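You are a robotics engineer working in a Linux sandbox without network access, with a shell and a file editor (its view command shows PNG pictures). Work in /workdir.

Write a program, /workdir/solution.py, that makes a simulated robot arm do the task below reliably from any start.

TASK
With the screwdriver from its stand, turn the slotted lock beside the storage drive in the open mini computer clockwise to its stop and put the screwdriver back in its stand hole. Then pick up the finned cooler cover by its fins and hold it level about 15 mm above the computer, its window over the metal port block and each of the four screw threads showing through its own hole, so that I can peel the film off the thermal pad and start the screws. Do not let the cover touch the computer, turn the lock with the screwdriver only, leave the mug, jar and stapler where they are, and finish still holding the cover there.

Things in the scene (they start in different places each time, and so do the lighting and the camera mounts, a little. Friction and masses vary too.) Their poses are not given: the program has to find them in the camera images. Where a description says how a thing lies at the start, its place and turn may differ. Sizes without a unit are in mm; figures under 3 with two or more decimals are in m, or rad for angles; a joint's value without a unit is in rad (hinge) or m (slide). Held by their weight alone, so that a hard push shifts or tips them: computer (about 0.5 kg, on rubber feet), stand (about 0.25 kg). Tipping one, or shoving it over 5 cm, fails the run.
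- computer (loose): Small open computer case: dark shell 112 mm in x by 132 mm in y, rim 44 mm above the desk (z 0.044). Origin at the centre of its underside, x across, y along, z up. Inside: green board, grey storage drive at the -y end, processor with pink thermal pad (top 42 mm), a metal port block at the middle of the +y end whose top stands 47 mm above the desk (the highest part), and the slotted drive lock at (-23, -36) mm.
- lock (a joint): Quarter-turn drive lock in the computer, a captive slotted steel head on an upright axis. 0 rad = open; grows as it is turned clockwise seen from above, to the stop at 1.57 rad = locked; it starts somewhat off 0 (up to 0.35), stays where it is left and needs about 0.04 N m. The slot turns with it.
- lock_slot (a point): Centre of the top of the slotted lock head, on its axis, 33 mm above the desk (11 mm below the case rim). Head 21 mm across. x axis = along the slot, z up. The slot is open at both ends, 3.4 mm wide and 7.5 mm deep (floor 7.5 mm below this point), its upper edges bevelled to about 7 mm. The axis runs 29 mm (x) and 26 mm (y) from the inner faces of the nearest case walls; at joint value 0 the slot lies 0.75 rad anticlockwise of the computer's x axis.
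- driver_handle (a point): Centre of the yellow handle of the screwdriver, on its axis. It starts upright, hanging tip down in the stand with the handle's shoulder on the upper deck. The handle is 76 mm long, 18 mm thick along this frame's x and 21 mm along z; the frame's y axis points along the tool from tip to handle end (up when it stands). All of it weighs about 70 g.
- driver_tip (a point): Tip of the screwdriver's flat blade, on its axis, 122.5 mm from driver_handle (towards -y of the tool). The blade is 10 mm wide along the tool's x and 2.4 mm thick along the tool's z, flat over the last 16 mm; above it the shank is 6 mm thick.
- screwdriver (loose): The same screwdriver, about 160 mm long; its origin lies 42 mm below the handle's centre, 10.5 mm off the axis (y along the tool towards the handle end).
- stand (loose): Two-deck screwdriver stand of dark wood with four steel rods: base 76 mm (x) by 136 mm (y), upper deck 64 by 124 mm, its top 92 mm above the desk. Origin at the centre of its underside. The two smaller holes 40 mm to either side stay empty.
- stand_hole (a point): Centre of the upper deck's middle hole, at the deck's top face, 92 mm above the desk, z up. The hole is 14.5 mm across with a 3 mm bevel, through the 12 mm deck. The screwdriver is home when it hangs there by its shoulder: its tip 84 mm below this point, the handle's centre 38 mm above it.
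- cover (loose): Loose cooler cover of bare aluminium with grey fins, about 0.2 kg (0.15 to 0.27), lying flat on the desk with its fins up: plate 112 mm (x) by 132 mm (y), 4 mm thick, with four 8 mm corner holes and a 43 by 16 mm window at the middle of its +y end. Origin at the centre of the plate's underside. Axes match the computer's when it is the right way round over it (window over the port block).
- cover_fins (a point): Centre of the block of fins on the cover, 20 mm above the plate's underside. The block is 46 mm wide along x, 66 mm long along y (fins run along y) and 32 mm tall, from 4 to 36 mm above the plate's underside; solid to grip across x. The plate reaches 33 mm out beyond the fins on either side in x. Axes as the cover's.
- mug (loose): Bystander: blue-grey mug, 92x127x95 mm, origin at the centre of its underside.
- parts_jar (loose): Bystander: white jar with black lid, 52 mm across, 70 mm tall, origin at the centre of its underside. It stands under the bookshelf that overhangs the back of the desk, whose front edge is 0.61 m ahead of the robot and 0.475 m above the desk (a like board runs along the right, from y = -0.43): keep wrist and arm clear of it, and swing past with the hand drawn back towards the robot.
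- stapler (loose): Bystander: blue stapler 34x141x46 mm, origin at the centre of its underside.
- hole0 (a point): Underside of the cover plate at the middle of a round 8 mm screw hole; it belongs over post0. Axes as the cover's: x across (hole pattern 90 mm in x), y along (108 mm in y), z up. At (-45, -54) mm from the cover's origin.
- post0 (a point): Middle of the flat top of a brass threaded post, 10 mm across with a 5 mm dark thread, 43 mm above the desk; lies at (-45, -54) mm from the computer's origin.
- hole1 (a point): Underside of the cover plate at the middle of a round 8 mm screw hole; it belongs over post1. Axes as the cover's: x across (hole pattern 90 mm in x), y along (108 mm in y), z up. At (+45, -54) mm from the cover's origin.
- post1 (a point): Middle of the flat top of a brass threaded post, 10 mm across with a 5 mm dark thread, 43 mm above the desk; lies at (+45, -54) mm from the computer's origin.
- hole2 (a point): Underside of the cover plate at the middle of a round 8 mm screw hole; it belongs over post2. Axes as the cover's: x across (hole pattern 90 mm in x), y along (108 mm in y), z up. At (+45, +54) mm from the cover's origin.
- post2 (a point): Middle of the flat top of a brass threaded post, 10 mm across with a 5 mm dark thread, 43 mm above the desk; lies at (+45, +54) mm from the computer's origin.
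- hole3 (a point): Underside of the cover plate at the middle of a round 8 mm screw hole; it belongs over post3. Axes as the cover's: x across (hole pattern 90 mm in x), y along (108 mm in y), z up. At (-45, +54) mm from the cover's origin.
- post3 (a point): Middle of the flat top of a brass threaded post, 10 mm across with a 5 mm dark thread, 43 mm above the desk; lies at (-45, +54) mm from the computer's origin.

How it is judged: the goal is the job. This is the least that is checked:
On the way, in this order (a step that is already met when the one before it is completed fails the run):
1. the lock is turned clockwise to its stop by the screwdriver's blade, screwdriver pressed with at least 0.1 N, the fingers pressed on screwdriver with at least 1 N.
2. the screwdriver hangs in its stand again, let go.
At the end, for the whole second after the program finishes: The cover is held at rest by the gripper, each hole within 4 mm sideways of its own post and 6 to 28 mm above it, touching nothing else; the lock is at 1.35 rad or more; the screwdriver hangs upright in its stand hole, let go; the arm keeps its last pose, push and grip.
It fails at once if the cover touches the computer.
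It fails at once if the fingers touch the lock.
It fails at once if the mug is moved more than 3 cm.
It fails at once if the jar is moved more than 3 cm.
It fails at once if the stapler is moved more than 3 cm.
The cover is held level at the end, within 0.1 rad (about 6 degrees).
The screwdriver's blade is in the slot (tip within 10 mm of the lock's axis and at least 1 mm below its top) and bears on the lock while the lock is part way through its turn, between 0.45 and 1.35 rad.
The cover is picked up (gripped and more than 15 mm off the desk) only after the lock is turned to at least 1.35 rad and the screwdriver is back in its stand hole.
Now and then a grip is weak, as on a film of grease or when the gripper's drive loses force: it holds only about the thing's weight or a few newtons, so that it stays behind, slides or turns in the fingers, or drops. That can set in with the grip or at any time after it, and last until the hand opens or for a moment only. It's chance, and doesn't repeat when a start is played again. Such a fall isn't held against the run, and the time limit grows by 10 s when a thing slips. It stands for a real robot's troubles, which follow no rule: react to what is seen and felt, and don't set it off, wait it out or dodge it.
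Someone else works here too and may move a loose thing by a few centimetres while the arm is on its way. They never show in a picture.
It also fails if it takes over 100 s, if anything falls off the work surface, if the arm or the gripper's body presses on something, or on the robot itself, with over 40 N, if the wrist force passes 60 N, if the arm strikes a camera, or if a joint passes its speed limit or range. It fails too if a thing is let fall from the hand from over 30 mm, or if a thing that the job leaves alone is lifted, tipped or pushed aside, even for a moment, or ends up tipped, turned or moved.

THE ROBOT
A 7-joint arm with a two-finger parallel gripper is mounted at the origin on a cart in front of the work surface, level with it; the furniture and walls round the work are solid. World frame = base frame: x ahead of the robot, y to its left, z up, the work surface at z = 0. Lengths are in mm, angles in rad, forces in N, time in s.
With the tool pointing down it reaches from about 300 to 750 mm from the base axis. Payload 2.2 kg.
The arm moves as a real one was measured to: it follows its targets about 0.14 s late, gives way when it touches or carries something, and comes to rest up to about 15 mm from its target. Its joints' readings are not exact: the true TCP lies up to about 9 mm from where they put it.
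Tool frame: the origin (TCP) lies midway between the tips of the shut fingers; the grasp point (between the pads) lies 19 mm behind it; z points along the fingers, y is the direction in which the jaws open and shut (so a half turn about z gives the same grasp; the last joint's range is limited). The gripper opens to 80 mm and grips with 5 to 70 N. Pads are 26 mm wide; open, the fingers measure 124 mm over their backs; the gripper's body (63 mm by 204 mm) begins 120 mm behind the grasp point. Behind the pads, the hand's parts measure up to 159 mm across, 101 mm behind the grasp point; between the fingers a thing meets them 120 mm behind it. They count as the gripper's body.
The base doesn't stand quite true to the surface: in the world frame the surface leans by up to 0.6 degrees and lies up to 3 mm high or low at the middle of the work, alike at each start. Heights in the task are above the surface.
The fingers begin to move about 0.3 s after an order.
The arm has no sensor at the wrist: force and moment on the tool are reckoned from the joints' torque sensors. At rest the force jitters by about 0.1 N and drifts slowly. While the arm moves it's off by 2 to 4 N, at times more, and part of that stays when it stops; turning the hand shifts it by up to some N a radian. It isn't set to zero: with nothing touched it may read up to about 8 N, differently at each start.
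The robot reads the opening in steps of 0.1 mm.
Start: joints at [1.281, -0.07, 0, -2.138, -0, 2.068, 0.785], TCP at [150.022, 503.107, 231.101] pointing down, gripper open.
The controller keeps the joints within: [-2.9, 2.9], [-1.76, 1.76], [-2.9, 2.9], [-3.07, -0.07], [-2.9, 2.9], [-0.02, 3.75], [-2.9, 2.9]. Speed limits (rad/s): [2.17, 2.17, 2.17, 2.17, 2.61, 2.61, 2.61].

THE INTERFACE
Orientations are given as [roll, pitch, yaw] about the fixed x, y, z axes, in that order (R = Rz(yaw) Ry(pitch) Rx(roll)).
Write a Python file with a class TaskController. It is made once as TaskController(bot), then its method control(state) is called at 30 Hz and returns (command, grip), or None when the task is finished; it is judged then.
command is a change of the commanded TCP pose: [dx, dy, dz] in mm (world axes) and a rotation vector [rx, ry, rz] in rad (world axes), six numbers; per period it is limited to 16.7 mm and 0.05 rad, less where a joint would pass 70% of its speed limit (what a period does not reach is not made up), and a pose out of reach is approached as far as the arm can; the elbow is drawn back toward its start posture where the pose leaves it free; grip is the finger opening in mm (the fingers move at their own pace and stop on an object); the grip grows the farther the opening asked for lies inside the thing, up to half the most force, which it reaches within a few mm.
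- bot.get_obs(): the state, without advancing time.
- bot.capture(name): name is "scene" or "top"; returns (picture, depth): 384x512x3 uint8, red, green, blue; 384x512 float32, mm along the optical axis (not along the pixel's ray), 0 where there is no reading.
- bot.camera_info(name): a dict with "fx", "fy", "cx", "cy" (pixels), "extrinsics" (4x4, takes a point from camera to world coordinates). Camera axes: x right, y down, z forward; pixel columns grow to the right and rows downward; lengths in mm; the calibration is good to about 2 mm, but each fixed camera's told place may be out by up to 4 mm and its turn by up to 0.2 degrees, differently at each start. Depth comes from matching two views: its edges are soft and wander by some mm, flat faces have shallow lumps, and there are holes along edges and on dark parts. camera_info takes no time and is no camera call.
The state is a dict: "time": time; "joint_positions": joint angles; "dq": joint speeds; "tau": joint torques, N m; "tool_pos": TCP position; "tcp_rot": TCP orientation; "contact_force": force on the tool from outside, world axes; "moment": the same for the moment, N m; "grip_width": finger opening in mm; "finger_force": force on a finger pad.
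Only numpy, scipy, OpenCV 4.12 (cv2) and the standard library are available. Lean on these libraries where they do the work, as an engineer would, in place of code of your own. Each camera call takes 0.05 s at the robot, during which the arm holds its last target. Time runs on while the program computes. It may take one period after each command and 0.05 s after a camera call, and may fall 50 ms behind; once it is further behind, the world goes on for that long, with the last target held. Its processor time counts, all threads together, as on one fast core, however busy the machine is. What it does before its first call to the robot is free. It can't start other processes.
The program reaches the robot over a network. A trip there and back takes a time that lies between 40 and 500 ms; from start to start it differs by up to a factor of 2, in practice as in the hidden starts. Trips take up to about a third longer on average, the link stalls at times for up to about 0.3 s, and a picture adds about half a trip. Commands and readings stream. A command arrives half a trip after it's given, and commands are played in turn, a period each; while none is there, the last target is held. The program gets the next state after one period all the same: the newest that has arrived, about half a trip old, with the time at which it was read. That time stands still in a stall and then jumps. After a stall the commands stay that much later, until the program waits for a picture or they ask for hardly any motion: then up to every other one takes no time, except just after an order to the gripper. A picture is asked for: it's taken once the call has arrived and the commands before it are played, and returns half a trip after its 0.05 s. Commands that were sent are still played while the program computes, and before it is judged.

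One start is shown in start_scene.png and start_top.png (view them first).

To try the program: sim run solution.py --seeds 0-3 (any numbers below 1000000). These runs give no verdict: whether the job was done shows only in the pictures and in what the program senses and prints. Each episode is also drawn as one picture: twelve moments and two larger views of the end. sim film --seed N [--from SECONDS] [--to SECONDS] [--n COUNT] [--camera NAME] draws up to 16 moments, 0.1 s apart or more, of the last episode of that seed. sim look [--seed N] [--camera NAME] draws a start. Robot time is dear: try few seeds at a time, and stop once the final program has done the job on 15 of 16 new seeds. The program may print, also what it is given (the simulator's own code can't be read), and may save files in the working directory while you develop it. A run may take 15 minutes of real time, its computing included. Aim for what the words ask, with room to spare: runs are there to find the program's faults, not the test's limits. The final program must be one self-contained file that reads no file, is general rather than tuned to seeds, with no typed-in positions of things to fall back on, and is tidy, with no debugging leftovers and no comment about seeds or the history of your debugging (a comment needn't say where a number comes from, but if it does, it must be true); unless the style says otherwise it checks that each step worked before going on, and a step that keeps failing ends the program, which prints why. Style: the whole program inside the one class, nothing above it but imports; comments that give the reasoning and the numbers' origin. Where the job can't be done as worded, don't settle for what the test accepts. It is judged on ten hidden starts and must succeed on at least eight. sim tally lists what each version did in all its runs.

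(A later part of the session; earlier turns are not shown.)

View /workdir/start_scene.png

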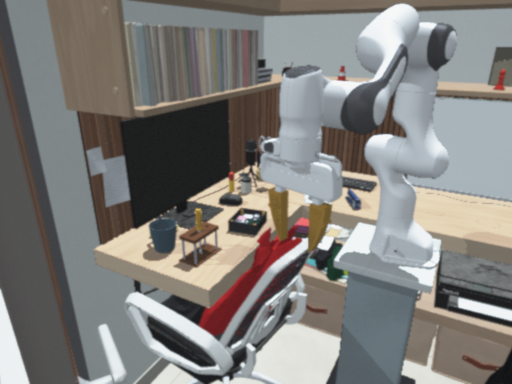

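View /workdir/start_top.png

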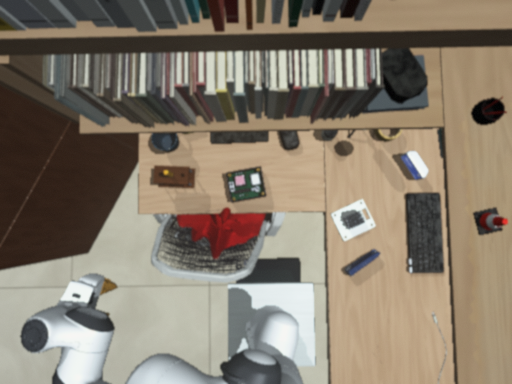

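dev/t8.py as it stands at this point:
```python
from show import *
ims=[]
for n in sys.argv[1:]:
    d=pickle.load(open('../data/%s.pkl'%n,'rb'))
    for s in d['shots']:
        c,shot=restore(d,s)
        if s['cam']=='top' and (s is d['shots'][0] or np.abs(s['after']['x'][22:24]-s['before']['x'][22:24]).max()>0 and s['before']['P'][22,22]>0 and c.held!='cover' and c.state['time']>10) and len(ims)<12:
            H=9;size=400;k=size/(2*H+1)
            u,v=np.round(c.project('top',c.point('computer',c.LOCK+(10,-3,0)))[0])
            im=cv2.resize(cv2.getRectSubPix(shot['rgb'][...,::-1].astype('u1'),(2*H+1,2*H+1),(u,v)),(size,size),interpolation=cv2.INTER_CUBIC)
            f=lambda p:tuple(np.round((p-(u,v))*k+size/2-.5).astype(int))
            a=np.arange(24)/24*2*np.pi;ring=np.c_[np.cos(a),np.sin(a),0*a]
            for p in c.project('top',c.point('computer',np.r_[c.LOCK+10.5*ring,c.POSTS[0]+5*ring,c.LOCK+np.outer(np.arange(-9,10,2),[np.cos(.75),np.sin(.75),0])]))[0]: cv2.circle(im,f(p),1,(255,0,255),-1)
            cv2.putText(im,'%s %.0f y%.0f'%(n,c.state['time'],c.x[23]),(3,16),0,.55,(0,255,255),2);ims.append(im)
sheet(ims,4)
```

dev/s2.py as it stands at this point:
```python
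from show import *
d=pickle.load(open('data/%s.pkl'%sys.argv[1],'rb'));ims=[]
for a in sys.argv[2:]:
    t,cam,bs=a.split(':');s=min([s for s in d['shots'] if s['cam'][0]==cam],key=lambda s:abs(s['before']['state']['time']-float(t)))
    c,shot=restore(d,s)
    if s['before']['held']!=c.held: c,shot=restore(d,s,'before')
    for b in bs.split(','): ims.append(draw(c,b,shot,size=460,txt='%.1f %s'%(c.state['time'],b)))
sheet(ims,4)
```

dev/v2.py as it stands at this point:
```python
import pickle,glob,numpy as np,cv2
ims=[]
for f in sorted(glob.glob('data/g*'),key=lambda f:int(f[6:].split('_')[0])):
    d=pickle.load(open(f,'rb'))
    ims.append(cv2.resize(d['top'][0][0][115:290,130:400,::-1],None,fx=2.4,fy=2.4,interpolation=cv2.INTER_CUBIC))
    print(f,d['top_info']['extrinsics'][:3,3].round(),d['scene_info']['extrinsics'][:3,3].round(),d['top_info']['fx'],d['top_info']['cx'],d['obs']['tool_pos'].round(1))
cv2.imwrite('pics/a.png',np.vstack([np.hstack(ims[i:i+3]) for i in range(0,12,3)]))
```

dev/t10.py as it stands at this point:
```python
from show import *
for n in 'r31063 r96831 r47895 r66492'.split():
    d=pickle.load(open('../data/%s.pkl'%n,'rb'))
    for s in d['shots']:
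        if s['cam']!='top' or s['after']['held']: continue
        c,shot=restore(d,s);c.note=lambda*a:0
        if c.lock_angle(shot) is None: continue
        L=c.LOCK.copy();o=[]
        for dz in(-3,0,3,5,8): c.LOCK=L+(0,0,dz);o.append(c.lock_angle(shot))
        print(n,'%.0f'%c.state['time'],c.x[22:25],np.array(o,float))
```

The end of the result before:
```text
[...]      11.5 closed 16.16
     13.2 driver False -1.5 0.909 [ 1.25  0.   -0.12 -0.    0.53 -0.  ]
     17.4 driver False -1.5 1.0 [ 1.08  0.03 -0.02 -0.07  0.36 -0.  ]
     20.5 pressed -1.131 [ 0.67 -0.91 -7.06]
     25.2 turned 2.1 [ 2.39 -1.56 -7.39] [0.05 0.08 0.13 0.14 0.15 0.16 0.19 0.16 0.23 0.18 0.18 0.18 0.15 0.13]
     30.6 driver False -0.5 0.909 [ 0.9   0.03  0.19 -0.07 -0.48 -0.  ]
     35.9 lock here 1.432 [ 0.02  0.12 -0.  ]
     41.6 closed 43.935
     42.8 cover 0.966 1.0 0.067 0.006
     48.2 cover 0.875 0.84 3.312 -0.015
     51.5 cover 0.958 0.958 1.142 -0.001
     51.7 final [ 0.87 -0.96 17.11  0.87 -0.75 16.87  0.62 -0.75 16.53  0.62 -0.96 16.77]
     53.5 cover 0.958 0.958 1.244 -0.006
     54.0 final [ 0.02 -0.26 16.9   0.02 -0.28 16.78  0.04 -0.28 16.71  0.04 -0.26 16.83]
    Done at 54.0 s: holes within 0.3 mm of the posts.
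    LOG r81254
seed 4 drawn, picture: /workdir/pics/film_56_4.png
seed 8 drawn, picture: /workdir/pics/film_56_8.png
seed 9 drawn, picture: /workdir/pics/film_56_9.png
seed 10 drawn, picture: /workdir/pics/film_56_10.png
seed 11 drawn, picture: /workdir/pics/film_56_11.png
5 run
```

```bash
cd /workdir/dev; sed -i "s/for n in 'r31063 r96831 r47895 r66492'.split():/for n in sys.argv[1:]:/; s/if s\['cam'\]!='top' or s\['after'\]\['held'\]: continue/if s['cam']!='top' or s['after']['held'] or s['before']['state']['time']<25: continue/; s/dz in(-3,0,3,5,8)/dz in(-7,-5,-3,0)/" t10.py; python3 t10.py r96831 r47895 r34323 r9417 r82146 r87701 r87663 r89854 r42801 r81254; python3 t8.py r87663 r81254 r34323 r42801; cp ../pics/a.png ../pics/b.png; cd ..; python3 dev/s2.py r89854 11.6:s:driver 20.7:s:driver 32:s:driver,stand; cp pics/a.png pics/c.png; python3 dev/s2.py r42801 12.8:s:driver 17:s:driver 30.2:s:driver,stand; python3 -c "
import cv2,numpy as np
cv2.imwrite('pics/a.png',np.vstack([cv2.imread('pics/c.png'),cv2.imread('pics/a.png')]))"
```

View /workdir/pics/b.png

View /workdir/pics/a.png

```text
r96831 41 [ 534.01 -292.69   -0.1 ] [1.67 1.63 1.59 1.53]
r47895 41 [ 560.82 -233.3    -0.05] [1.63 1.6  1.57 1.52]
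r34323 34 [502.49 116.84  -0.19] [1.47 1.48 1.49 1.5 ]
r9417 33 [499.68  48.     0.17] [1.62 1.61 1.61 1.6 ]
r82146 38 [ 524.23 -347.33    0.23] [1.63 1.59 1.54 1.48]
r87701 31 [499.88 312.81   0.23] [1.48 1.51 1.53 1.56]
r87663 39 [ 523.8  -219.23   -0.09] [1.55 1.52 1.49 1.45]
r89854 38 [ 425.17 -317.34    0.14] [1.67 1.63 1.6  1.54]
r42801 35 [494.65 392.94   0.22] [1.46 1.5  1.54 1.58]
r81254 36 [ 500.5  -240.35    0.08] [1.55 1.52 1.48 1.43]
```

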